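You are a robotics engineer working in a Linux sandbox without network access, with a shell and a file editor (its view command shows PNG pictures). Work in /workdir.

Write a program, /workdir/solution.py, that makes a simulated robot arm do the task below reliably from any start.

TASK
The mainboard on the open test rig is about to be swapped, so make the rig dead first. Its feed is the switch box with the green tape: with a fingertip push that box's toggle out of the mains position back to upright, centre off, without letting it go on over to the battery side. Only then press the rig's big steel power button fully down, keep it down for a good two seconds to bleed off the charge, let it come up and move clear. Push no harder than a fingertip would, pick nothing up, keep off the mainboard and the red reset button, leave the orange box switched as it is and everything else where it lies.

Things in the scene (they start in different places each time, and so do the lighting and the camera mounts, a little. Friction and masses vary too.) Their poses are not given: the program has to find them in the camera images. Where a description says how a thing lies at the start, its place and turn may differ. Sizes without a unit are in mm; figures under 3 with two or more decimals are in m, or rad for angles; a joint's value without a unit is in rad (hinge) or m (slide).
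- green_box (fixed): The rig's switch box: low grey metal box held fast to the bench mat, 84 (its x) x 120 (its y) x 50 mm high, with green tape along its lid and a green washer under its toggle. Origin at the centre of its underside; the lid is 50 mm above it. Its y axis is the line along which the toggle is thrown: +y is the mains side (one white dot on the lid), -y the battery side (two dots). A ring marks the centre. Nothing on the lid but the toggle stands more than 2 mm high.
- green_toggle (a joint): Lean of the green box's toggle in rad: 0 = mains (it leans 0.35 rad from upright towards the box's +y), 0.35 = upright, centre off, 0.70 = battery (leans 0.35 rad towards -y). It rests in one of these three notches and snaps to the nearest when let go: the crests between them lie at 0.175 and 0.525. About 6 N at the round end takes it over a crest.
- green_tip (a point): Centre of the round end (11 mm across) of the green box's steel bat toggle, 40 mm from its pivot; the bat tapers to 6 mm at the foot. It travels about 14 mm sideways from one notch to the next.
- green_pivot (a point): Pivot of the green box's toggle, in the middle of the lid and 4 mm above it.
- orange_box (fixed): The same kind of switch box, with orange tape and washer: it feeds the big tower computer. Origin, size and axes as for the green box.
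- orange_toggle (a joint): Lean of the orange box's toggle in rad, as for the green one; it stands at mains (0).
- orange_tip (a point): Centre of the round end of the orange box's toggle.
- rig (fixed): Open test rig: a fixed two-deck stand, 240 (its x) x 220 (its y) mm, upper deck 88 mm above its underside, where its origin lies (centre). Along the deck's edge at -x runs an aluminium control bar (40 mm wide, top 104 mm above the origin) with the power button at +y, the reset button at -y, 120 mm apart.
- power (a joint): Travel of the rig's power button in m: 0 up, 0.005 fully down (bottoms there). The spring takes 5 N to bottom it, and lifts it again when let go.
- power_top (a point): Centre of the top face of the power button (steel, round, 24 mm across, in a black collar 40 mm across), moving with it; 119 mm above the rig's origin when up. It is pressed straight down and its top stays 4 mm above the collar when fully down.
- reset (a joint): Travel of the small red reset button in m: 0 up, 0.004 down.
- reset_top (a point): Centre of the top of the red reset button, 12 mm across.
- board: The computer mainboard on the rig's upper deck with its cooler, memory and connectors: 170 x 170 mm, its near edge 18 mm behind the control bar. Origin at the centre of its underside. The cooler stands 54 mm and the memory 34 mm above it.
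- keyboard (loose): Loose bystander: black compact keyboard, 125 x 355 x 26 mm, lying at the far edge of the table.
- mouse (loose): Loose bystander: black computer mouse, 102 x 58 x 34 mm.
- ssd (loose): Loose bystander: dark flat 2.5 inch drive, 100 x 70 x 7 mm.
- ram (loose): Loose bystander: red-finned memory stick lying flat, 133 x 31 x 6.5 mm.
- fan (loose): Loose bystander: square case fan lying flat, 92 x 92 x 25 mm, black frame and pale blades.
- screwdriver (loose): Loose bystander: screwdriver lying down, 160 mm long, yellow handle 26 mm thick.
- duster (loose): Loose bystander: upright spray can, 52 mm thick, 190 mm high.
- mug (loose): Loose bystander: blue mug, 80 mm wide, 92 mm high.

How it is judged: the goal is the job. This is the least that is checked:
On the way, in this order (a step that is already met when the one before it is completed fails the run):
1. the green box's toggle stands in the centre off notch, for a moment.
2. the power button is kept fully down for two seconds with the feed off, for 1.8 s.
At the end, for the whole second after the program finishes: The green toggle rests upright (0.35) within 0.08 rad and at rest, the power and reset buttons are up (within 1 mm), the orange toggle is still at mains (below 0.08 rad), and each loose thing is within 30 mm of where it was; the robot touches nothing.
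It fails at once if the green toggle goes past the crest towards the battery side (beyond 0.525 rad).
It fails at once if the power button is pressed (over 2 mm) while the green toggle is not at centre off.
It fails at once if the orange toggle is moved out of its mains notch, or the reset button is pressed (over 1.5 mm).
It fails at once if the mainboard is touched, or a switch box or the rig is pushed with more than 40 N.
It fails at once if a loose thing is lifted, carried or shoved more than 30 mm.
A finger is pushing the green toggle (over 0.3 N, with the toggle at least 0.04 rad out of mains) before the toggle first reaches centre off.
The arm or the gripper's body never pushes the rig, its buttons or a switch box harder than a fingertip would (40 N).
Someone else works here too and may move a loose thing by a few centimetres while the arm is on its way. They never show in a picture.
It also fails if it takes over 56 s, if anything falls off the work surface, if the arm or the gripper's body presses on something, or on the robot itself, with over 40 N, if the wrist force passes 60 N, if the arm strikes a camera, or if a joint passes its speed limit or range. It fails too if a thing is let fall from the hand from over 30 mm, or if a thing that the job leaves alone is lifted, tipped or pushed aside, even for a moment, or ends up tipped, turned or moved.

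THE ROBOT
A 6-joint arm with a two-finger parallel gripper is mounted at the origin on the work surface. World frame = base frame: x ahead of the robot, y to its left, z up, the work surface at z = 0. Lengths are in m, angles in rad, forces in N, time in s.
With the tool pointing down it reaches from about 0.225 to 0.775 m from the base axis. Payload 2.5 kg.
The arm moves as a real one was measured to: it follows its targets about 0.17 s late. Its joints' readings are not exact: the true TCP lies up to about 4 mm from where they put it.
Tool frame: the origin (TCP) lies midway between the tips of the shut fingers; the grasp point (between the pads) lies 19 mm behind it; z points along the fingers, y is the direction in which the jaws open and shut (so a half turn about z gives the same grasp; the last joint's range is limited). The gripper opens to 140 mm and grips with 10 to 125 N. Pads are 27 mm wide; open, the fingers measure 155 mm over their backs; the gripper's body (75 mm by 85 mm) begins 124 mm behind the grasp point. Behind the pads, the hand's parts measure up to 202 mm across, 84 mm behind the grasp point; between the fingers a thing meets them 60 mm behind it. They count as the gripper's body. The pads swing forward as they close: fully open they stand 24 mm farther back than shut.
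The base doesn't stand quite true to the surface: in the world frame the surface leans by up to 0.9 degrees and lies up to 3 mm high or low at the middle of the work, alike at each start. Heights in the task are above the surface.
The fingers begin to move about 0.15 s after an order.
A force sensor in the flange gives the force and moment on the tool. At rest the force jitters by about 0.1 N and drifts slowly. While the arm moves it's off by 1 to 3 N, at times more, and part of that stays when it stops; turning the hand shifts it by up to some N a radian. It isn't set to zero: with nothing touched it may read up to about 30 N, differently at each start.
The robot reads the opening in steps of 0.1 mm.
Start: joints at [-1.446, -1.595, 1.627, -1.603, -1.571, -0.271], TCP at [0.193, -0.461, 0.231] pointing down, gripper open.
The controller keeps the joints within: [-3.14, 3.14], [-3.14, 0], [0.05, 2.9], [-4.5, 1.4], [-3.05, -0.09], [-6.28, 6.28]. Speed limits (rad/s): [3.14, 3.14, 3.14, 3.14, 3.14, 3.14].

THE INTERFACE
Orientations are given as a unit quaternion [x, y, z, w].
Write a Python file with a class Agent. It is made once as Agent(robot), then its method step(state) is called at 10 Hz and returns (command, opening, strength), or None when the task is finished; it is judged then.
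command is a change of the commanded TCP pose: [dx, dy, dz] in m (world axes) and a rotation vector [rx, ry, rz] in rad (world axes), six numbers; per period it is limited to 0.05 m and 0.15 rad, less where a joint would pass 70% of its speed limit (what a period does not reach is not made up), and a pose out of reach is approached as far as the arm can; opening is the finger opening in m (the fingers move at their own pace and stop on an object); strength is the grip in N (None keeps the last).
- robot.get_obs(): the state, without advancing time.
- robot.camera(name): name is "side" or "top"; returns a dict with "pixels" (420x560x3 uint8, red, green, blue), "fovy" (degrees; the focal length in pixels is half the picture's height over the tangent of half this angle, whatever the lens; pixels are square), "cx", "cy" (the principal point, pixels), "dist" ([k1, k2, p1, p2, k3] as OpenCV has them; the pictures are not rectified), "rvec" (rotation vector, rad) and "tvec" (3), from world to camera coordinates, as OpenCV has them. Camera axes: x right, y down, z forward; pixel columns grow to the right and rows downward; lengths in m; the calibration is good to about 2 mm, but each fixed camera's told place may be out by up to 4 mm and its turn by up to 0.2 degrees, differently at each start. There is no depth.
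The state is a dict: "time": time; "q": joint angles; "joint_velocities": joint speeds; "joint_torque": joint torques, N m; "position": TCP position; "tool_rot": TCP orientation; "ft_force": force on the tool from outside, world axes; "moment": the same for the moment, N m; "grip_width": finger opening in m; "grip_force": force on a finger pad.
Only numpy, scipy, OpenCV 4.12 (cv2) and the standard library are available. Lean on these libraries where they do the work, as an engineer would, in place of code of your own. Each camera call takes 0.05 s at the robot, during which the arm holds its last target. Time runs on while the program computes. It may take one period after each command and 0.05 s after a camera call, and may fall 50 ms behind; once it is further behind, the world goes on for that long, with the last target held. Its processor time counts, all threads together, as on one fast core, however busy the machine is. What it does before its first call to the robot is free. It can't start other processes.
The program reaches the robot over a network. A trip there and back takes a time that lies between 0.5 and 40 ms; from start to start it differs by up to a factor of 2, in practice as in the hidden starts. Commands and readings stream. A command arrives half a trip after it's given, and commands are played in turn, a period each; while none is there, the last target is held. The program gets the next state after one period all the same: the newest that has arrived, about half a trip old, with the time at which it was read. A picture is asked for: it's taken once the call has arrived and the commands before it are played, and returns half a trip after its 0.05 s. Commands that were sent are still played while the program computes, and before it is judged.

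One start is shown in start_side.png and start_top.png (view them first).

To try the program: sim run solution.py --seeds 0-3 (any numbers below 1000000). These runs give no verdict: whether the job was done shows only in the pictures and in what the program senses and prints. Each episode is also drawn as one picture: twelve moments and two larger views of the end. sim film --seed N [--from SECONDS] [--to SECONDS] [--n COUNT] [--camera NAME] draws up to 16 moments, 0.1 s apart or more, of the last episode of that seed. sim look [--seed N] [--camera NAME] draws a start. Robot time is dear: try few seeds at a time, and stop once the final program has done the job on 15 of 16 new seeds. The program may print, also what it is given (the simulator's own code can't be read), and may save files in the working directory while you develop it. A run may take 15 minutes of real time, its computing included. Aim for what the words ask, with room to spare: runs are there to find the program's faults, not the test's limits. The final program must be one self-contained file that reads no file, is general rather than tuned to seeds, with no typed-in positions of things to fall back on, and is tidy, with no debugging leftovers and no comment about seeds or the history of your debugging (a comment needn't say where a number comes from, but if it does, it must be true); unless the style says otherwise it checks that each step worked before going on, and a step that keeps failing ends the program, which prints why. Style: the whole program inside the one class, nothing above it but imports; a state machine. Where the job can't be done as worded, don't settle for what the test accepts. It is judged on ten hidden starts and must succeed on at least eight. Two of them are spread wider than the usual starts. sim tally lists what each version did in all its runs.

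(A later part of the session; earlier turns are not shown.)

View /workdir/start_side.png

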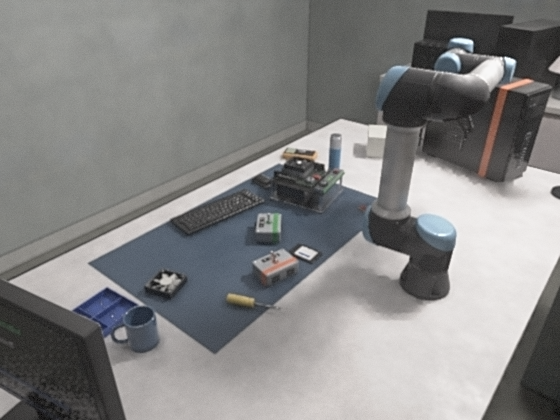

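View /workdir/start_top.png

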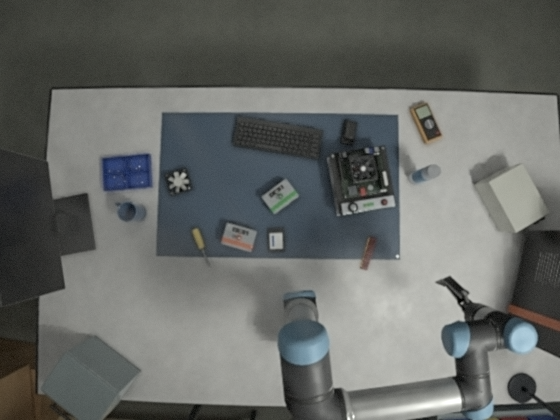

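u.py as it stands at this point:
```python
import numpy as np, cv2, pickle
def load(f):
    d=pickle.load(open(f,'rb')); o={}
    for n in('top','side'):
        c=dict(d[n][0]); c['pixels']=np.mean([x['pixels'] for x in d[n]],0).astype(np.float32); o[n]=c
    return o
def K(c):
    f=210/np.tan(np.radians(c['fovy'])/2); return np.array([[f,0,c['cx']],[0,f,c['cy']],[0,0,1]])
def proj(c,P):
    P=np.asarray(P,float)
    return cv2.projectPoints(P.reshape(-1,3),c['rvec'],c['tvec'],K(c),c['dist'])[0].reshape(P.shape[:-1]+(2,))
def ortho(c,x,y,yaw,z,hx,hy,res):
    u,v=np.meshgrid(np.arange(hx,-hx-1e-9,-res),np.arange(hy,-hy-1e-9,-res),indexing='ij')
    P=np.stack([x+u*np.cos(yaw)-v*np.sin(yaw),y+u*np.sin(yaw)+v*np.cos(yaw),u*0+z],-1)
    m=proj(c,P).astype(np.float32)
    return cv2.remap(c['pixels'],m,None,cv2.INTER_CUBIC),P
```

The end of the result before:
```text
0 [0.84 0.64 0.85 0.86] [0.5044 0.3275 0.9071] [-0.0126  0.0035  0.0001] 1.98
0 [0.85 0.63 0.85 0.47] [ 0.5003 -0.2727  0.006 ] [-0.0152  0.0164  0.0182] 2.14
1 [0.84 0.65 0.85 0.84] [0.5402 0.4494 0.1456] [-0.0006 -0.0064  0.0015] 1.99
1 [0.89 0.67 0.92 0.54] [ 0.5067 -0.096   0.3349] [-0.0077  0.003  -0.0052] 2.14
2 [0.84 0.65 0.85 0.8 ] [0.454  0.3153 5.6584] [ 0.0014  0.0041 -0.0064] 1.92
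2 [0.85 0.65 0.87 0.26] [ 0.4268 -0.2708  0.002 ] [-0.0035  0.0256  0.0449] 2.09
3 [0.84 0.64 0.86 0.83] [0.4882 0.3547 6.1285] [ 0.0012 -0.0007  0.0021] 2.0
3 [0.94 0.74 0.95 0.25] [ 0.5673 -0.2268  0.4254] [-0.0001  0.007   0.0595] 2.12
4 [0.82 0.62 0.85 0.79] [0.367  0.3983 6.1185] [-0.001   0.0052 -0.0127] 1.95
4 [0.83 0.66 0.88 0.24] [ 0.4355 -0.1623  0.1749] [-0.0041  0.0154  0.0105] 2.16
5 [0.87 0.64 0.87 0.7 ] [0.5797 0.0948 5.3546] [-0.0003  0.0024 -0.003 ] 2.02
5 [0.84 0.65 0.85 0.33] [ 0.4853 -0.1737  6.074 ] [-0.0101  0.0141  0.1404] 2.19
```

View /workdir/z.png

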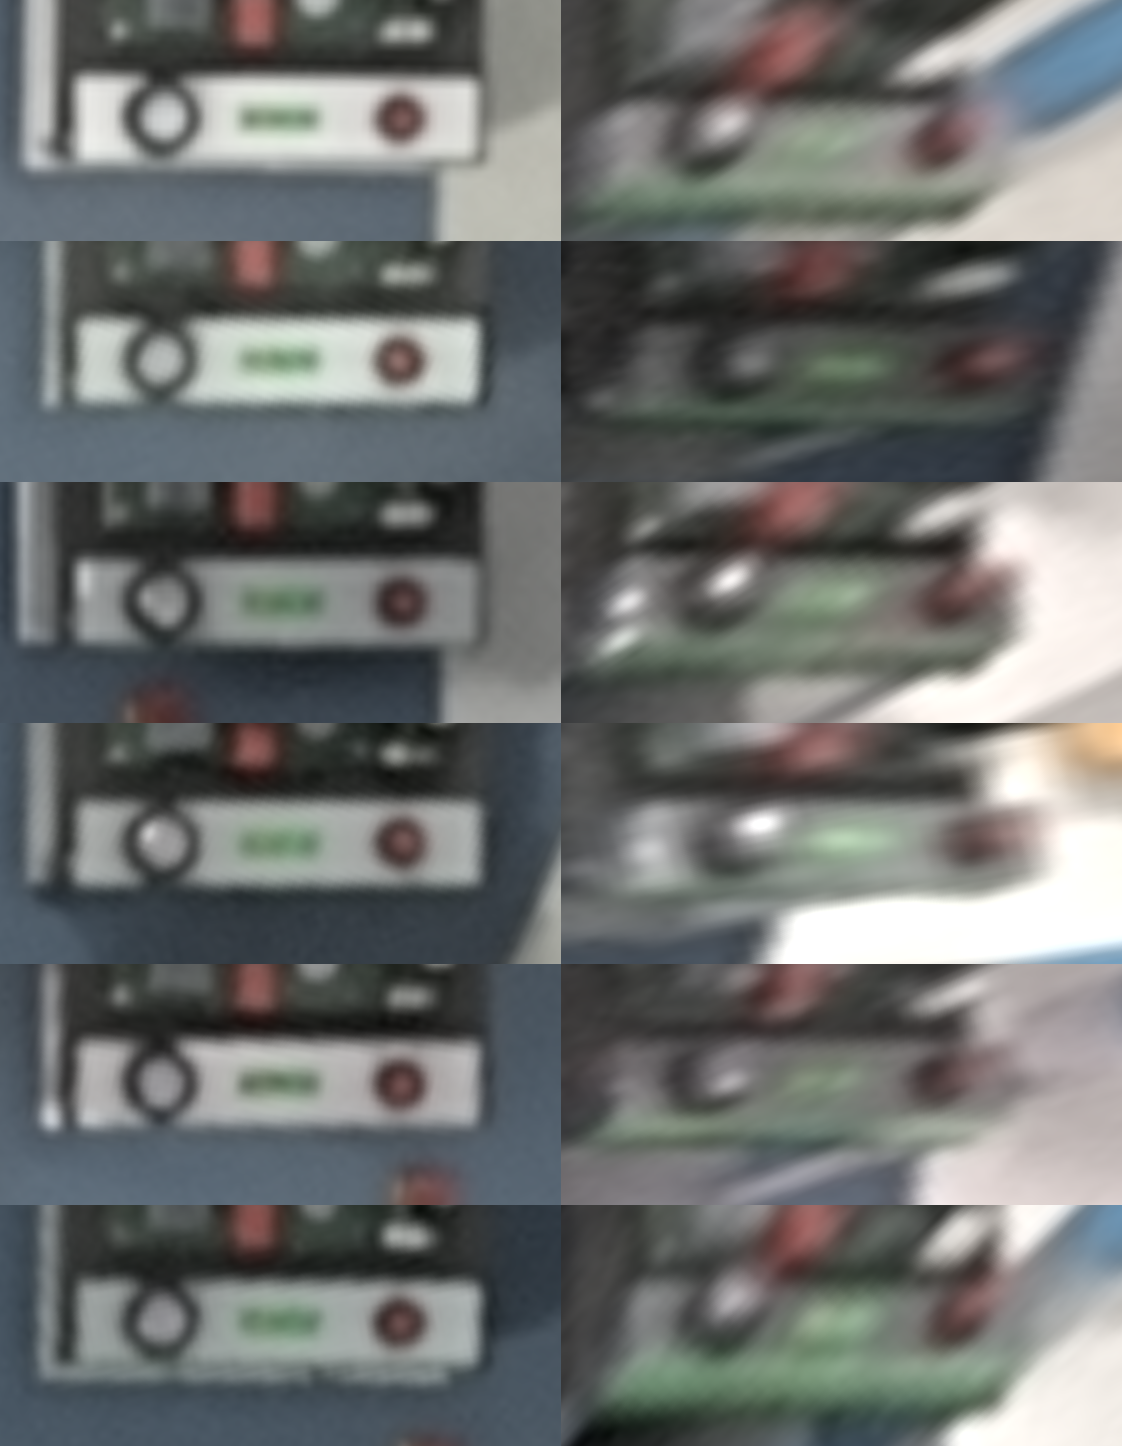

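```bash
cd /workdir; (cat u.py; sed -e '/^if __name__/,$d' -e '/^from u import/d' v.py; cat <<'E'
from scipy.spatial.transform import Rotation as Ro
class Agent:
    def __init__(s,r): s.r=r; s.g=s.run(); s.log=[]; s.ph=0
    def step(s,st):
        s.st=st
        if not s.log:
            m=Ro.from_quat(st['tool_rot']).as_matrix(); s.c=np.r_[st['position'],np.arctan2(m[1,0],m[0,0])]
        s.log.append(np.r_[st['time'],s.ph,st['position'],s.c[:3],st['ft_force'],st['moment'],st['grip_width']])
        t=next(s.g,None)
        if t is None:
            pickle.dump((np.array(s.log),s.box,s.bar,s.pics),open(f'/workdir/data/e_{int(s.box[0]*1e3)}.pkl','wb')); return None
        d=t-s.c; s.c=t.copy(); return np.r_[d[:3],0,0,d[3]],0.,60
    def mv(s,g,T,polar=False):
        a=s.c.copy(); g=np.array(g); n=int(T*10)
        po=lambda p:np.r_[np.hypot(*p[:2]),np.arctan2(p[1],p[0]),p[2:]]
        for i in range(1,n+1):
            u=i/n; u=u**3*(10-15*u+6*u*u)
            if polar:
                q=po(a)+(po(g)-po(a))*u; yield np.r_[q[0]*np.cos(q[1]),q[0]*np.sin(q[1]),q[2:]]
            else: yield a+(g-a)*u
    def wait(s,n):
        for _ in range(n): yield s.c
    def yaw(s,y,p):
        ref=s.c[3]+np.arctan2(p[1],p[0])-np.arctan2(s.c[1],s.c[0]); return ref+(y-ref+np.pi/2)%np.pi-np.pi/2
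    def snap(s):
        o={}
        for n in('top','side'):
            f=[s.r.camera(n) for _ in range(3)]; c=f[0]; c['pixels']=np.mean([x['pixels'] for x in f],0).astype(np.float32); o[n]=c
        s.pics.append(o); return o['top']
    def run(s):
        s.pics=[]; c=s.snap()
        s.box,s.bar=[refine(c,m,np.array(search(c,m)[0][1:]))[0] for m in(LID,BAR)]
        print(s.box,s.bar)
        ey=np.array([-np.sin(s.box[2]),np.cos(s.box[2])]); p=s.box[:2]+ey*.05; y=s.yaw(s.box[2],p)
        yield from s.mv(s.c+[0,0,.06,0],.8)
        yield from s.mv([*p,.28,y],3.5,True)
        yield from s.mv([*p,.08,y],2)
        s.ph=1
        yield from s.wait(8)
        f0=s.st['ft_force']; d=np.r_[-ey,0,0]; s.ph=2; hit=None
        for i in range(90):
            x=s.st['position']@d[:3]
            if hit is None and -(s.st['ft_force']-f0)@d[:3]>3: hit=x
            if hit is not None and s.c@d>hit+.009: break
            yield s.c+d*.0005
        yield from s.wait(8)
        s.snap()
        for i in range(12):
            if -(s.st['ft_force']-f0)@d[:3]>3:break
            yield s.c+d*.0004
        yield from s.wait(5)
        s.ph=3
        yield from s.mv(s.c-d*.012,.8)
        yield from s.mv([*s.c[:2],.25,y],1.5)
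        ey=np.array([-np.sin(s.bar[2]),np.cos(s.bar[2])]); p=s.bar[:2]+ey*.06; y=s.yaw(s.bar[2],p)
        yield from s.mv([*p,.25,y],2.5,True)
        yield from s.wait(3)
        s.snap()
        yield from s.mv([*p,.138,y],1.5)
        s.ph=4
        yield from s.wait(8)
        f0=s.st['ft_force']; s.ph=5
        for i in range(130):
            f=(s.st['ft_force']-f0)[2]
            if f>8: break
            yield s.c-[0,0,.0005 if f<2.5 else .00015,0]
        yield from s.wait(25)
        for i in range(20): yield s.c+[0,0,.0005,0]
        yield from s.wait(5)
        s.ph=6
        yield from s.mv([*p,.25,y],1.5)
E
) > exp.py; sim run exp.py --seeds 0-2; ls data pics
```

```text
seed 0: ran (41.93 s, 4.29 s of it while the program computed)
  peaks (forces smoothed over 0.04 s; joint_speed as a share of its limit): {'wrist_N': 15.6, 'joint_speed': 0.3}
  printed:
    [0.50444526 0.32744649 0.90724032] [ 0.50021785 -0.2727346   0.0057159 ]
seed 1: ran (52.66 s, 4.74 s of it while the program computed)
  peaks (forces smoothed over 0.04 s; joint_speed as a share of its limit): {'wrist_N': 0.93, 'joint_speed': 0.29}
  printed:
    [0.5402634  0.44940385 0.14561799] [ 0.50667299 -0.09595081  0.33489439]
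seed 2: ran (43.52 s, 4.33 s of it while the program computed)
  peaks (forces smoothed over 0.04 s; joint_speed as a share of its limit): {'wrist_N': 12.19, 'joint_speed': 0.3}
  printed:
    [0.45402316 0.31528119 5.65835723] [ 0.42670659 -0.27078686  0.00158823]
seed 0 drawn, picture: /workdir/pics/film_9_0.png
seed 1 drawn, picture: /workdir/pics/film_9_1.png
seed 2 drawn, picture: /workdir/pics/film_9_2.png
3 run
data:
e_454.pkl
e_504.pkl
e_540.pkl
s0.pkl
s1.pkl
s2.pkl
s3.pkl
s4.pkl
s5.pkl

pics:
film_9_0.png
film_9_1.png
film_9_2.png
look_1.png
look_10.png
look_11.png
look_12.png
look_13.png
look_14.png
look_15.png
look_16.png
look_17.png
look_18.png
look_19.png
look_2.png
look_20.png
look_21.png
look_22.png
look_23.png
look_24.png
look_25.png
look_26.png
look_27.png
look_3.png
look_4.png
look_5.png
look_6.png
look_7.png
look_8.png
look_9.png
```

```bash
cd /workdir; cat > p.py <<'E'
import pickle,numpy as np,sys
np.set_printoptions(suppress=True,linewidth=150,precision=2)
for k in sys.argv[1:]:
    L,box,bar,_=pickle.load(open(f'data/e_{k}.pkl','rb'))
    R=np.array([[np.cos(box[2]),np.sin(box[2]),0],[-np.sin(box[2]),np.cos(box[2]),0],[0,0,1]]); o=np.r_[box[:2],0]
    print(k)
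    for l in L[(L[:,1]==1)|(L[:,1]==2)][::1 if k!='540' else 12]: print(round(l[0],2),R@(l[2:5]-o)*1e3,(R@(l[5:8]-o)*1e3)[1].round(2),R@(l[8:11]-L[L[:,1]==1][-1,8:11]))
    for l in L[(L[:,1]==4)|(L[:,1]==5)][::2 if k!='540' else 20]: print(round(l[0],2),l[2:5]*1e3,round(l[7]*1e3,2),(l[8:11]-L[L[:,1]==4][-1,8:11]),l[-1])
E
python3 p.py 504 540; python3 -c "import matplotlib"
```

View /workdir/pics/film_9_1.png

```text
504
11.06 [-14.39  44.36  80.9 ] 50.0 [ 0.23 -0.94  0.13]
11.16 [-14.37  44.35  80.39] 50.0 [-0.14  0.04  0.08]
11.26 [-14.36  44.34  80.24] 50.0 [-0.42 -0.35  0.1 ]
11.36 [-14.35  44.34  80.19] 50.0 [-0.12  0.06 -0.03]
11.46 [-14.35  44.34  80.18] 50.0 [ 0.07 -0.56  0.2 ]
11.56 [-14.35  44.34  80.17] 50.0 [-0.29 -0.27  0.23]
11.66 [-14.35  44.34  80.18] 50.0 [-0.17 -0.24  0.23]
11.76 [-14.35  44.34  80.17] 50.0 [0. 0. 0.]
11.86 [-14.36  44.3   80.17] 49.5 [0.26 0.02 0.36]
11.96 [-14.35  44.06  80.18] 49.0 [ 0.23 -0.53 -0.08]
12.06 [-14.35  43.67  80.17] 48.5 [ 0.35 -0.39 -0.17]
12.16 [-14.35  43.2   80.18] 48.0 [ 0.38 -0.02 -0.12]
12.26 [-14.35  42.71  80.17] 47.5 [ 0.45 -0.02 -0.01]
12.36 [-14.35  42.21  80.17] 47.0 [ 0.32  0.03 -0.18]
12.46 [-14.35  41.71  80.18] 46.5 [ 0.14  0.62 -0.  ]
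12.56 [-14.35  41.21  80.18] 46.0 [0.47 0.21 0.17]
12.66 [-14.35  40.71  80.17] 45.5 [ 0.96 -0.23  0.72]
12.76 [-14.35  40.21  80.17] 45.0 [0.55 0.05 0.56]
12.86 [-14.35  39.72  80.17] 44.5 [ 0.55 -0.05  0.03]
12.96 [-14.35  39.21  80.17] 44.0 [ 0.54 -0.48  0.59]
13.06 [-14.35  38.71  80.17] 43.5 [ 0.5  -0.47  0.22]
13.16 [-14.35  38.21  80.17] 43.0 [ 0.39 -0.34  0.51]
13.26 [-14.35  37.71  80.17] 42.5 [ 0.32 -0.4   0.21]
13.36 [-14.35  37.21  80.17] 42.0 [0.04 0.17 0.34]
13.46 [-14.35  36.71  80.17] 41.5 [0.   0.61 0.29]
13.56 [-14.35  36.21  80.18] 41.0 [-0.22  0.48  0.47]
13.66 [-14.35  35.71  80.17] 40.5 [-0.15 -0.23  0.28]
13.76 [-14.35  35.21  80.17] 40.0 [ 0.09 -0.02  0.03]
13.86 [-14.35  34.71  80.18] 39.5 [-0.23  0.18  0.26]
13.96 [-14.35  34.21  80.17] 39.0 [-0.29  0.96  0.96]
14.06 [-14.35  33.71  80.17] 38.5 [0.43 0.75 0.45]
14.16 [-14.35  33.21  80.18] 38.0 [0.39 0.39 0.43]
14.26 [-14.35  32.71  80.18] 37.5 [0.04 0.55 0.31]
14.36 [-14.35  32.21  80.17] 37.0 [-0.02  0.46  0.14]
14.46 [-14.35  31.76  80.17] 36.5 [-0.08  0.75  0.38]
14.56 [-14.33  31.4   80.18] 36.0 [-0.59  1.88  1.69]
14.66 [-14.3   31.04  80.21] 35.5 [-0.79  3.39  2.13]
14.76 [-14.27  30.68  80.26] 35.0 [-0.86  4.19  3.16]
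14.86 [-14.24  30.32  80.32] 34.5 [-1.5   5.49  4.58]
14.96 [-14.21  29.96  80.37] 34.0 [-1.41  6.81  5.94]
15.06 [-14.18  29.58  80.43] 33.5 [-1.7  8.1  7.2]
15.16 [-14.15  29.21  80.5 ] 33.0 [-2.74  9.13  8.51]
15.26 [-14.12  28.82  80.55] 32.5 [-3.1   9.74  9.61]
15.36 [-14.09  28.41  80.6 ] 32.0 [-3.28 10.2  10.47]
15.46 [-14.06  27.97  80.63] 31.5 [-2.91 10.95 11.3 ]
15.56 [-14.03  27.5   80.66] 31.0 [-3.58 10.86 10.52]
15.66 [-14.    26.98  80.67] 30.5 [-1.85  9.83  8.78]
15.76 [-14.    26.33  80.59] 30.0 [-0.32  8.02  7.91]
15.86 [-14.01  25.56  80.54] 29.5 [-0.05  6.03  5.17]
15.96 [-14.15  24.54  80.39] 29.0 [0.83 0.9  0.49]
16.06 [-14.34  23.74  80.2 ] 28.5 [ 0.65 -0.07  0.  ]
16.16 [-14.35  23.22  80.18] 28.0 [ 0.75  0.55 -0.02]
16.26 [-14.35  22.71  80.17] 27.5 [0.64 0.33 0.31]
16.36 [-14.35  22.22  80.17] 27.0 [0.37 0.4  0.53]
16.46 [-14.36  21.71  80.17] 26.5 [0.16 0.1  0.43]
16.56 [-14.35  21.21  80.17] 26.0 [0.28 0.2  0.05]
16.66 [-14.35  20.71  80.17] 25.5 [0.5  0.39 0.18]
16.76 [-14.35  20.21  80.17] 25.0 [ 0.68  0.77 -0.09]
16.86 [-14.35  19.71  80.17] 24.5 [0.53 0.17 0.08]
16.96 [-14.35  19.21  80.17] 24.0 [ 0.07  0.03 -0.18]
17.06 [-14.35  18.71  80.18] 23.5 [ 0.58 -0.01  0.46]
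17.16 [-14.35  18.21  80.17] 23.0 [0.22 0.24 0.51]
17.26 [-14.35  17.82  80.16] 22.5 [0.27 1.08 0.66]
17.36 [-14.34  17.43  80.16] 22.0 [-0.43  1.83  0.78]
17.46 [-14.32  17.06  80.16] 22.0 [-0.45  2.5   1.1 ]
17.56 [-14.31  16.85  80.18] 22.0 [-1.16  2.69  1.04]
17.66 [-14.31  16.79  80.18] 22.0 [-0.88  3.    1.08]
17.76 [-14.31  16.77  80.18] 22.0 [-0.96  3.01  1.31]
17.86 [-14.31  16.77  80.19] 22.0 [-0.61  2.99  0.73]
17.96 [-14.31  16.76  80.18] 22.0 [-0.98  2.68  0.73]
18.06 [-14.31  16.76  80.18] 22.0 [-0.97  2.73  0.73]
18.16 [-14.31  16.76  80.18] 22.0 [-0.93  2.92  1.27]
18.63 [-14.32  16.75  80.18] 21.6 [-0.95  2.75  0.57]
18.73 [-14.31  16.59  80.18] 21.2 [-0.56  3.61  1.49]
18.83 [-14.3   16.34  80.19] 21.2 [-0.85  4.23  1.76]
18.93 [-14.3   16.18  80.19] 21.2 [-1.    3.77  1.52]
19.03 [-14.29  16.14  80.19] 21.2 [-1.17  3.81  1.56]
19.13 [-14.3   16.12  80.19] 21.2 [-0.78  3.6   1.82]
19.23 [-14.29  16.12  80.2 ] 21.2 [-0.64  4.08  2.2 ]
26.31 [ 495.45 -227.5   139.05] 138.0 [ 0.15  0.25 -0.74] -0.0
26.51 [ 495.49 -227.52  138.25] 138.0 [-0.19  0.28 -0.01] -0.0
26.71 [ 495.49 -227.53  138.18] 138.0 [-0.06  0.18 -0.42] -0.0
26.91 [ 495.49 -227.53  138.17] 138.0 [-0.31  0.36 -0.27] -0.0
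27.11 [ 495.49 -227.53  138.15] 137.5 [-0.18  0.34  0.  ] -0.0
27.31 [ 495.49 -227.53  137.5 ] 136.5 [ 0.02  0.2  -0.4 ] -0.0
27.51 [ 495.49 -227.53  136.54] 135.5 [0.65 1.17 0.53] -0.0
27.71 [ 495.49 -227.53  135.54] 134.5 [-0.29  0.88  0.59] -0.0
27.91 [ 495.49 -227.53  134.55] 133.5 [-0.02  0.48  0.17] -0.0
28.11 [ 495.49 -227.53  133.54] 132.5 [-0.24  0.71  0.07] -0.0
28.31 [ 495.49 -227.53  132.53] 131.5 [-0.24  0.68  0.26] -0.0
28.51 [ 495.49 -227.53  131.55] 130.5 [0.21 0.63 0.41] -0.0
28.71 [ 495.49 -227.53  130.54] 129.5 [ 0.61  1.11 -0.01] -0.0
28.91 [ 495.49 -227.53  129.54] 128.5 [0.15 1.25 0.45] -0.0
29.11 [ 495.49 -227.53  128.54] 127.5 [0.07 0.5  0.61] -0.0
29.31 [ 495.49 -227.53  127.54] 126.5 [0.16 0.79 0.52] -0.0
29.51 [ 495.49 -227.53  126.54] 125.5 [-0.06  0.96  0.01] -0.0
29.71 [ 495.49 -227.53  125.54] 124.5 [ 0.52  0.79 -0.14] -0.0
29.91 [ 495.49 -227.53  124.54] 123.5 [ 0.25  1.38 -0.35] -0.0
30.11 [ 495.49 -227.53  123.54] 122.5 [0.2  0.45 0.16] -0.0
30.31 [ 495.49 -227.53  122.54] 121.5 [0.55 0.93 0.54] -0.0
30.51 [ 495.49 -227.53  121.54] 120.5 [0.5  0.82 0.  ] -0.0
30.71 [ 495.49 -227.53  120.54] 119.5 [0.45 0.93 0.45] -0.0
30.91 [ 495.5  -227.53  119.55] 118.5 [0.1  0.66 1.07] -0.0
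31.11 [ 495.49 -227.53  118.54] 117.5 [0.31 0.48 0.53] -0.0
31.31 [ 495.51 -227.55  117.63] 116.5 [0.68 1.15 1.91] 0.0
31.51 [ 495.52 -227.55  116.69] 115.85 [-0.34  1.41  2.87] 0.0
31.71 [ 495.52 -227.55  116.17] 115.55 [-0.64  1.22  2.83] 0.0
31.91 [ 495.53 -227.56  115.86] 115.25 [-0.1   0.84  3.01] 0.0
32.11 [ 495.53 -227.56  115.57] 114.95 [-0.43  1.36  3.37] 0.0
32.31 [ 495.53 -227.56  115.28] 114.65 [-0.11  1.09  3.43] 0.0
32.51 [ 495.53 -227.57  115.  ] 114.35 [-0.73  1.67  3.77] 0.0
32.71 [ 495.53 -227.56  114.71] 114.05 [-0.89  1.54  3.8 ] 0.0
32.91 [ 495.53 -227.57  114.42] 113.75 [-1.33  1.4   4.42] 0.0
33.11 [ 495.54 -227.57  114.13] 113.45 [-1.64  1.5   5.17] 0.0
33.31 [ 495.54 -227.57  113.84] 113.15 [-1.12  1.76  4.98] 0.0
33.51 [ 495.54 -227.57  113.56] 112.85 [-1.47  1.98  5.52] 0.0
33.71 [ 495.54 -227.57  113.27] 112.55 [-1.33  1.64  5.32] 0.0
33.91 [ 495.54 -227.57  112.98] 112.25 [-1.18  1.46  5.54] 0.0
34.11 [ 495.57 -227.6   112.8 ] 111.95 [-2.68  2.55  8.19] 0.0
34.31 [ 495.59 -227.63  112.73] 111.95 [-3.16  2.7  10.08] 0.0
34.51 [ 495.6  -227.63  112.73] 111.95 [-3.    2.21 10.04] 0.0
34.71 [ 495.6  -227.62  112.72] 111.95 [-2.94  2.47 10.12] 0.0
34.91 [ 495.6  -227.62  112.72] 111.95 [-2.86  2.6  10.22] 0.0
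35.11 [ 495.6  -227.62  112.72] 111.95 [-2.7   2.77  9.84] 0.0
35.31 [ 495.6  -227.63  112.72] 111.95 [-3.54  2.77 10.34] 0.0
35.51 [ 495.6  -227.63  112.72] 111.95 [-2.89  2.71  9.88] 0.0
35.71 [ 495.6  -227.63  112.72] 111.95 [-3.07  2.31  9.95] 0.0
35.91 [ 495.6  -227.62  112.72] 111.95 [-3.04  2.31  9.79] 0.0
36.11 [ 495.6  -227.63  112.72] 111.95 [-3.09  2.64 10.1 ] 0.0
36.31 [ 495.6  -227.63  112.72] 111.95 [-2.94  2.41 10.44] 0.0
36.51 [ 495.6  -227.63  112.72] 111.95 [-3.07  2.33 10.22] 0.0
36.71 [ 495.6  -227.62  112.74] 112.45 [-3.06  2.5   9.61] 0.0
36.91 [ 495.52 -227.56  113.11] 113.45 [-0.98  1.78  5.11] 0.0
37.11 [ 495.51 -227.55  114.01] 114.45 [-1.34  1.21  4.24] 0.0
37.31 [ 495.5  -227.54  114.96] 115.45 [-0.76  0.87  3.73] 0.0
37.51 [ 495.49 -227.54  115.92] 116.45 [-0.53  0.72  2.59] 0.0
37.71 [ 495.49 -227.53  116.88] 117.45 [-0.6   0.8   2.06] 0.0
37.91 [ 495.49 -227.53  117.85] 118.45 [-0.52  0.24  1.48] 0.0
38.11 [ 495.49 -227.53  118.76] 119.45 [-0.05  0.37 -0.11] 0.0
38.31 [ 495.5  -227.53  119.76] 120.45 [ 0.93  0.09 -0.76] 0.0
38.51 [ 495.49 -227.53  120.75] 121.45 [ 0.43  0.2  -0.35] 0.0
38.71 [ 495.49 -227.53  121.73] 121.95 [ 0.67  1.09 -0.42] 0.0
38.91 [ 495.49 -227.53  122.08] 121.95 [ 0.7   0.46 -0.83] 0.0
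39.11 [ 495.5  -227.53  122.12] 121.95 [ 0.62  1.05 -0.94] 0.0
540
11.51 [-48.3  -58.41  81.76] 50.0 [ 0.48 -0.5  -0.09]
12.71 [-48.26 -60.06  81.11] 47.5 [0.02 0.18 1.01]
13.91 [-48.26 -66.06  81.12] 41.5 [ 0.25  0.61 -0.59]
15.11 [-48.25 -72.06  81.12] 35.5 [-0.34  0.06 -0.44]
16.31 [-48.25 -78.06  81.12] 29.5 [-0.78  0.61 -0.32]
17.51 [-48.26 -84.06  81.11] 23.5 [-0.14  0.6  -0.8 ]
18.71 [-48.25 -90.06  81.12] 17.5 [-0.26 -0.13 -0.26]
19.91 [-48.25 -96.06  81.12] 11.5 [-0.18 -0.41 -0.75]
21.11 [ -48.26 -102.06   81.12] 5.5 [-0.27 -0.43 -0.4 ]
22.68 [ -48.26 -103.95   81.12] 3.8 [0.06 0.45 0.23]
23.88 [ -48.25 -108.16   81.12] 0.2 [0.44 0.89 0.13]
31.15 [ 454.89 -153.5   139.92] 138.0 [ 0.03  0.43 -0.35] 0.0
33.15 [ 454.93 -153.53  133.45] 131.5 [-0.26 -0.29  0.49] 0.0
35.15 [ 454.94 -153.53  123.44] 121.5 [ 0.67 -0.19  0.53] 0.0
37.15 [ 454.93 -153.52  113.45] 111.5 [ 0.72 -0.41  0.09] 0.0
39.15 [ 454.93 -153.52  103.44] 101.5 [0.72 0.24 0.55] 0.0
41.15 [ 454.94 -153.53   93.45] 91.5 [0.6  0.03 0.5 ] 0.0
43.15 [ 454.94 -153.53   83.45] 81.5 [-0.49  0.04  0.18] 0.0
45.15 [ 454.93 -153.52   74.15] 73.0 [ 0.36 -0.55 -0.41] 0.0
47.15 [ 454.94 -153.53   74.12] 73.0 [ 0.62 -0.88 -0.36] 0.0
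49.15 [ 454.93 -153.52   82.29] 82.0 [ 0.51 -0.57 -0.12] 0.0
Traceback (most recent call last):
  File "<string>", line 1, in <module>
    import matplotlib
ModuleNotFoundError: No module named 'matplotlib'
```

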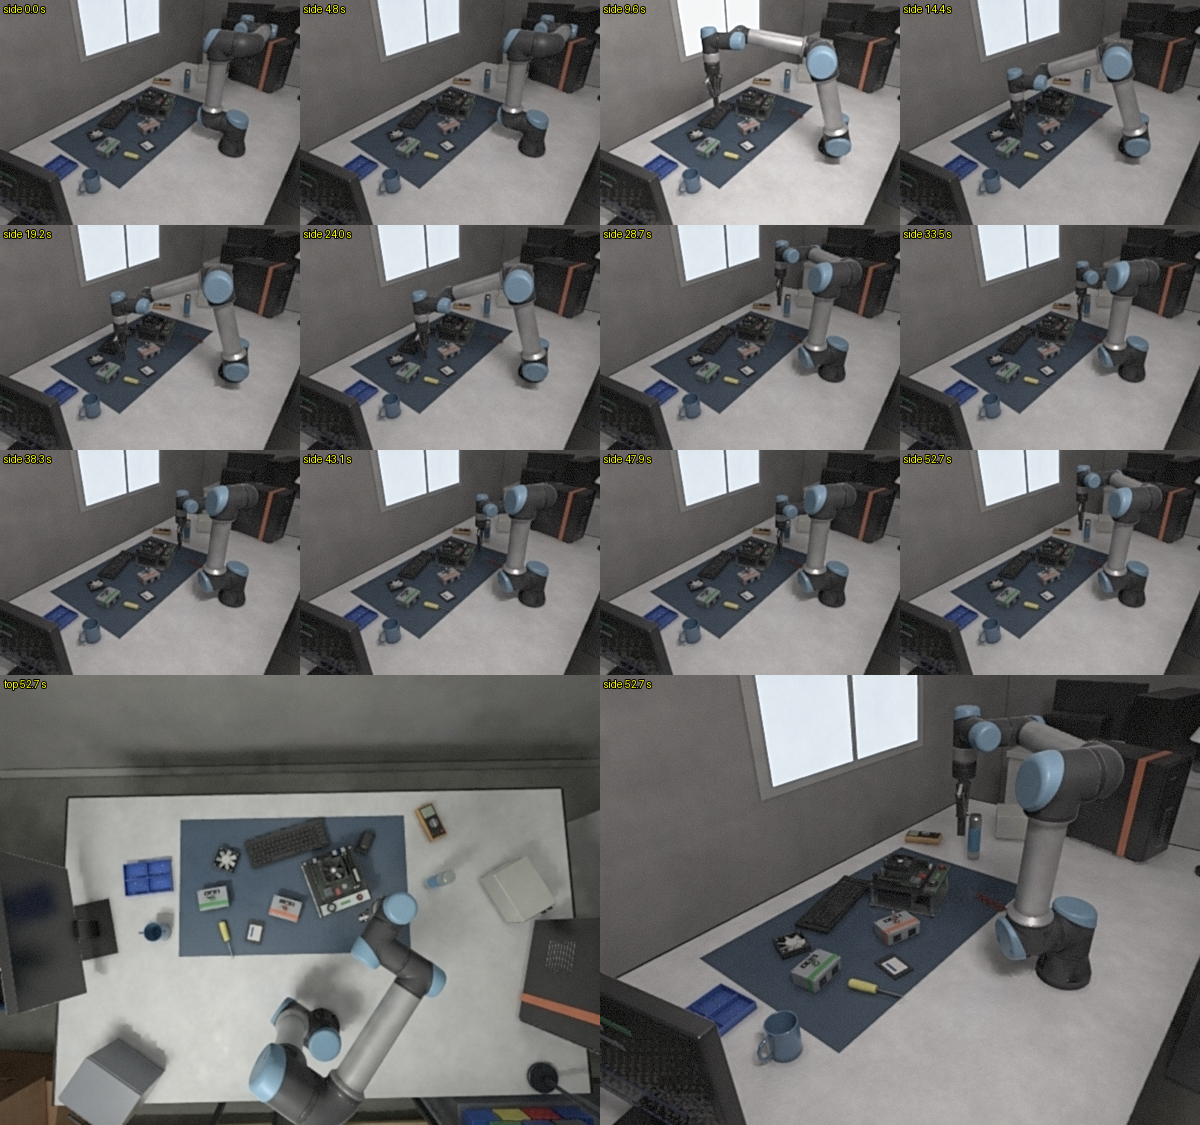

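```bash
cd /workdir; python3 p.py 454 | awk 'NR>20' | cut -c1-80; python3 -c "
from u import *
r=[]
for k in (504,454):
  L,box,bar,p=pickle.load(open(f'data/e_{k}.pkl','rb'))
  for n in ('side','top'):
    u,v=proj(p[0][n],[*box[:2],.09]).astype(int)
    r.append(np.hstack([cv2.resize(q[n]['pixels'][v-30:v+25,u-30:u+30],None,fx=6,fy=6,interpolation=cv2.INTER_CUBIC) for q in p]))
cv2.imwrite('z.png',np.clip(np.vstack(r)[...,::-1],0,255).astype(np.uint8))"
```

View /workdir/z.png

```text
12.98 [ 5.01 29.63 80.18] 44.0 [-0.18 -0.2  -0.96]
13.08 [ 5.   29.13 80.18] 43.5 [ 0.09  0.19 -1.09]
13.18 [ 5.   28.63 80.18] 43.0 [-0.37 -0.1  -0.92]
13.28 [ 5.01 28.13 80.18] 42.5 [-0.25  0.25 -0.63]
13.38 [ 5.01 27.63 80.18] 42.0 [-0.35 -0.34 -0.57]
13.48 [ 5.01 27.13 80.18] 41.5 [-0.48 -0.36 -0.35]
13.58 [ 5.   26.63 80.18] 41.0 [-0.49 -0.37 -0.71]
13.68 [ 5.   26.13 80.18] 40.5 [-0.45  0.44 -0.7 ]
13.78 [ 5.   25.63 80.18] 40.0 [-0.    0.64 -1.16]
13.88 [ 5.   25.13 80.18] 39.5 [-0.09  0.8  -1.09]
13.98 [ 5.01 24.63 80.18] 39.0 [-0.15  0.68 -1.35]
14.08 [ 5.01 24.13 80.18] 38.5 [-0.36  0.63 -1.17]
14.18 [ 5.01 23.63 80.18] 38.0 [-0.08  0.78 -1.13]
14.28 [ 5.01 23.13 80.18] 37.5 [-0.14  0.79 -1.28]
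14.38 [ 5.01 22.63 80.18] 37.0 [-0.25  0.79 -0.82]
14.48 [ 5.   22.13 80.18] 36.5 [-0.44  0.7  -0.83]
14.58 [ 5.   21.65 80.18] 36.0 [-0.61  1.47 -1.06]
14.68 [ 5.01 21.28 80.25] 35.5 [-0.09  2.3  -0.81]
14.78 [ 5.02 20.9  80.31] 35.0 [-0.48  3.03 -0.84]
14.88 [ 5.03 20.53 80.4 ] 34.5 [-0.58  3.73 -0.53]
14.98 [ 5.04 20.16 80.48] 34.0 [-0.68  4.51  0.41]
15.08 [ 5.05 19.79 80.56] 33.5 [-1.17  5.36  0.67]
15.18 [ 5.07 19.42 80.65] 33.0 [-1.14  6.26  1.14]
15.28 [ 5.08 19.04 80.73] 32.5 [-1.29  6.83  1.79]
15.38 [ 5.09 18.66 80.82] 32.0 [-1.12  8.01  2.14]
15.48 [ 5.11 18.28 80.91] 31.5 [-0.92  8.27  3.65]
15.58 [ 5.12 17.89 81.  ] 31.0 [-1.24  9.    3.9 ]
15.68 [ 5.14 17.49 81.08] 30.5 [-0.92  9.54  4.49]
15.78 [ 5.15 17.08 81.17] 30.0 [-1.38  9.67  5.35]
15.88 [ 5.18 16.65 81.26] 29.5 [-1.46 10.05  5.94]
15.98 [ 5.19 16.21 81.34] 29.0 [-1.59  9.82  7.2 ]
16.08 [ 5.21 15.74 81.41] 28.5 [-2.14  9.15  8.74]
16.18 [ 5.27 14.99 81.32] 28.0 [-0.09  6.6   5.75]
16.28 [ 5.12 13.42 80.55] 27.5 [ 0.13  0.63 -1.27]
16.38 [ 5.   12.63 80.2 ] 27.0 [-0.57  0.41 -0.56]
16.48 [ 5.   12.13 80.18] 26.5 [-0.27  0.72 -0.51]
16.58 [ 5.01 11.63 80.18] 26.0 [-0.41  0.81 -0.55]
16.68 [ 5.   11.13 80.18] 25.5 [-0.49  0.35 -1.23]
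16.78 [ 5.01 10.63 80.18] 25.0 [-0.18 -0.06 -1.02]
16.88 [ 5.01 10.13 80.18] 24.5 [-0.24 -0.06 -0.64]
16.98 [ 5.01  9.63 80.18] 24.0 [-0.35  0.34 -1.21]
17.08 [ 5.    9.14 80.19] 23.5 [-0.67  0.63 -0.85]
17.18 [ 5.    8.63 80.18] 23.0 [-0.74 -0.18 -1.27]
17.28 [ 5.    8.13 80.18] 22.5 [-0.42  0.07 -1.01]
17.38 [ 5.    7.72 80.21] 22.0 [-0.81  1.33 -1.32]
17.48 [ 5.01  7.31 80.25] 21.5 [-0.37  2.32 -1.83]
17.58 [ 5.01  6.9  80.29] 21.0 [-0.19  2.59 -1.34]
17.68 [ 5.02  6.49 80.32] 20.5 [-0.35  3.51 -2.02]
17.78 [ 5.02  6.07 80.35] 20.0 [-0.5   4.08 -1.61]
17.88 [ 5.02  5.65 80.38] 19.5 [-0.3   4.83 -1.87]
17.98 [ 5.02  5.22 80.41] 19.0 [-0.44  5.6  -1.71]
18.08 [ 5.02  4.79 80.43] 18.5 [ 0.12  6.46 -1.61]
18.18 [ 5.03  4.36 80.46] 18.0 [-0.05  7.02 -1.75]
18.28 [ 5.03  3.93 80.48] 17.5 [-0.26  7.85 -1.48]
18.38 [ 5.03  3.48 80.49] 17.0 [ 0.22  8.02 -1.5 ]
18.48 [ 5.03  3.   80.5 ] 16.5 [-0.41  8.1  -1.81]
18.58 [ 5.03  2.49 80.51] 16.0 [-0.74  7.59 -1.53]
18.68 [ 5.04  1.87 80.49] 15.5 [ 0.09  6.   -1.04]
18.78 [ 5.03  0.85 80.32] 15.0 [-0.66  1.1  -0.61]
18.88 [ 5.    0.13 80.18] 14.5 [-0.63  0.99 -0.85]
18.98 [ 5.   -0.37 80.18] 14.0 [-1.42  1.06 -0.82]
19.08 [ 5.01 -0.87 80.18] 13.5 [-0.83  0.76 -0.67]
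19.18 [ 5.01 -1.37 80.19] 13.0 [-1.11  0.98 -1.02]
19.28 [ 5.   -1.87 80.18] 12.5 [-1.24  0.94 -0.73]
19.38 [ 5.   -2.37 80.18] 12.0 [-0.28  0.98 -1.17]
19.48 [ 5.   -2.81 80.2 ] 11.5 [-0.87  1.93 -1.44]
19.58 [ 5.   -3.17 80.23] 11.5 [-1.05  2.59 -1.63]
19.68 [ 5.   -3.35 80.23] 11.5 [-0.84  2.81 -1.84]
19.78 [ 5.   -3.41 80.24] 11.5 [-0.85  2.98 -1.96]
19.88 [ 5.   -3.43 80.24] 11.5 [-0.85  3.1  -1.73]
19.98 [ 4.99 -3.43 80.23] 11.5 [-0.83  3.23 -2.03]
20.08 [ 4.99 -3.43 80.24] 11.5 [-0.63  3.45 -2.07]
20.18 [ 4.99 -3.44 80.23] 11.5 [-1.17  3.06 -1.94]
20.28 [ 4.99 -3.44 80.23] 11.5 [-0.76  2.97 -2.51]
20.74 [ 5.   -3.46 80.23] 11.1 [-0.84  3.04 -1.9 ]
20.84 [ 4.99 -3.61 80.24] 11.1 [-0.42  3.44 -2.5 ]
20.94 [ 4.99 -3.7  80.25] 11.1 [-0.79  3.76 -2.72]
21.04 [ 4.99 -3.73 80.25] 11.1 [-0.8   4.23 -2.6 ]
21.14 [ 4.99 -3.74 80.24] 11.1 [-0.7   4.39 -2.97]
21.24 [ 4.99 -3.75 80.24] 11.1 [-0.72  4.13 -2.59]
28.31 [ 421.75 -226.01  138.99] 138.0 [-0.86  0.   -0.22] -0.0
28.51 [ 421.78 -226.03  138.25] 138.0 [-0.16 -0.22 -0.35] -0.0
28.71 [ 421.78 -226.04  138.19] 138.0 [-0.22 -0.42  0.16] -0.0
28.91 [ 421.78 -226.04  138.18] 138.0 [-0.18  0.12  0.27] -0.0
29.11 [ 421.78 -226.05  138.15] 137.5 [ 0.02 -0.01  0.18] -0.0
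29.31 [ 421.78 -226.04  137.47] 136.5 [-0.06  0.07 -0.11] -0.0
29.51 [ 421.78 -226.04  136.51] 135.5 [-0.82  0.04  0.28] -0.0
29.71 [ 421.78 -226.04  135.51] 134.5 [-0.81 -0.    0.3 ] -0.0
29.91 [ 421.78 -226.04  134.51] 133.5 [-0.72  0.07 -0.35] -0.0
30.11 [ 421.78 -226.04  133.51] 132.5 [-0.69 -0.16 -0.19] -0.0
30.31 [ 421.78 -226.04  132.5 ] 131.5 [-0.52 -0.31 -0.03] -0.0
30.51 [ 421.78 -226.04  131.51] 130.5 [-0.93  0.14 -0.23] -0.0
30.71 [ 421.78 -226.04  130.5 ] 129.5 [-0.76  0.19 -0.1 ] -0.0
30.91 [ 421.78 -226.04  129.51] 128.5 [-0.31 -0.18 -0.21] -0.0
31.11 [ 421.78 -226.04  128.51] 127.5 [-0.04 -0.21 -0.12] -0.0
31.31 [ 421.78 -226.04  127.51] 126.5 [-0.07  0.21  0.07] -0.0
31.51 [ 421.78 -226.04  126.51] 125.5 [-0.01  0.51 -0.13] -0.0
31.71 [ 421.78 -226.04  125.5 ] 124.5 [0.01 0.31 0.04] -0.0
31.91 [ 421.78 -226.04  124.51] 123.5 [-0.45  1.07 -0.4 ] -0.0
32.11 [ 421.78 -226.04  123.51] 122.5 [-0.18  0.27 -0.57] -0.0
32.31 [ 421.78 -226.04  122.5 ] 121.5 [-0.14  0.81 -0.26] -0.0
32.51 [ 421.78 -226.04  121.51] 120.5 [-0.98  0.08 -0.46] -0.0
32.71 [ 421.78 -226.04  120.51] 119.5 [-0.83  0.27  0.04] -0.0
32.91 [ 421.78 -226.04  119.5 ] 118.5 [-0.97  0.28 -0.18] -0.0
33.11 [ 421.78 -226.04  118.5 ] 117.5 [-0.69  0.55  0.48] -0.0
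33.31 [ 421.8  -226.06  117.58] 116.5 [-1.19  0.3   1.5 ] 0.0
33.51 [ 421.81 -226.07  116.62] 115.5 [-1.4   0.8   1.99] 0.0
33.71 [ 421.81 -226.08  115.68] 114.85 [-1.51  0.43  3.24] 0.0
33.91 [ 421.82 -226.09  115.17] 114.55 [-1.65  0.33  3.38] 0.0
34.11 [ 421.82 -226.09  114.86] 114.25 [-1.04  0.64  3.39] 0.0
34.31 [ 421.83 -226.1   114.58] 113.95 [-1.41  0.88  3.01] 0.0
34.51 [ 421.82 -226.1   114.28] 113.65 [-1.3   1.13  3.76] 0.0
34.71 [ 421.83 -226.1   113.99] 113.35 [-1.67  0.77  3.65] 0.0
34.91 [ 421.83 -226.1   113.7 ] 113.05 [-1.59  0.57  3.48] 0.0
35.11 [ 421.83 -226.1   113.41] 112.75 [-1.56  1.09  3.74] 0.0
35.31 [ 421.84 -226.11  113.13] 112.45 [-1.6   0.94  4.43] 0.0
35.51 [ 421.85 -226.11  112.85] 112.15 [-2.06  1.14  5.09] 0.0
35.71 [ 421.88 -226.16  112.71] 111.85 [-2.57  1.71  8.22] 0.0
35.91 [ 421.91 -226.19  112.63] 111.85 [-3.23  2.6   9.98] 0.0
36.11 [ 421.92 -226.2   112.62] 111.85 [-3.47  2.87 10.34] 0.0
36.31 [ 421.91 -226.2   112.62] 111.85 [-3.2   2.26 10.2 ] 0.0
36.51 [ 421.91 -226.2   112.62] 111.85 [-3.17  2.35 10.12] 0.0
36.71 [ 421.91 -226.2   112.62] 111.85 [-3.45  2.15 10.38] 0.0
36.91 [ 421.91 -226.2   112.62] 111.85 [-3.07  2.06 10.25] 0.0
37.11 [ 421.91 -226.2   112.62] 111.85 [-3.2   2.29 10.22] 0.0
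37.31 [ 421.91 -226.2   112.62] 111.85 [-3.    2.5  10.34] 0.0
37.51 [ 421.91 -226.2   112.62] 111.85 [-3.27  2.34 10.19] 0.0
37.71 [ 421.91 -226.2   112.62] 111.85 [-2.97  2.58 10.46] 0.0
37.91 [ 421.91 -226.2   112.62] 111.85 [-3.24  2.49 10.46] 0.0
38.11 [ 421.91 -226.2   112.62] 111.85 [-3.02  1.86 10.36] 0.0
38.31 [ 421.91 -226.19  112.64] 112.35 [-2.96  2.12  9.82] 0.0
38.51 [ 421.81 -226.09  113.02] 113.35 [-1.45  1.12  3.89] 0.0
38.71 [ 421.81 -226.08  113.92] 114.35 [-1.72  1.04  3.51] 0.0
38.91 [ 421.8  -226.07  114.88] 115.35 [-1.4   1.66  2.78] 0.0
39.11 [ 421.79 -226.06  115.85] 116.35 [-1.06  1.33  1.77] 0.0
39.31 [ 421.78 -226.05  116.81] 117.35 [-1.37  1.02  1.24] 0.0
39.51 [ 421.78 -226.04  117.78] 118.35 [-0.53  0.14 -0.07] 0.0
39.71 [ 421.78 -226.04  118.7 ] 119.35 [-0.06 -0.03 -1.12] 0.0
39.91 [ 421.78 -226.04  119.7 ] 120.35 [-0.85  0.08 -1.44] 0.0
40.11 [ 421.78 -226.04  120.7 ] 121.35 [-0.58  0.35 -1.6 ] 0.0
40.31 [ 421.79 -226.05  121.68] 121.85 [ 0.06 -0.06 -1.27] 0.0
40.51 [ 421.78 -226.04  122.  ] 121.85 [-0.2  -0.18 -1.4 ] 0.0
40.71 [ 421.78 -226.04  122.02] 121.85 [-0.13  0.12 -1.22] 0.0
```

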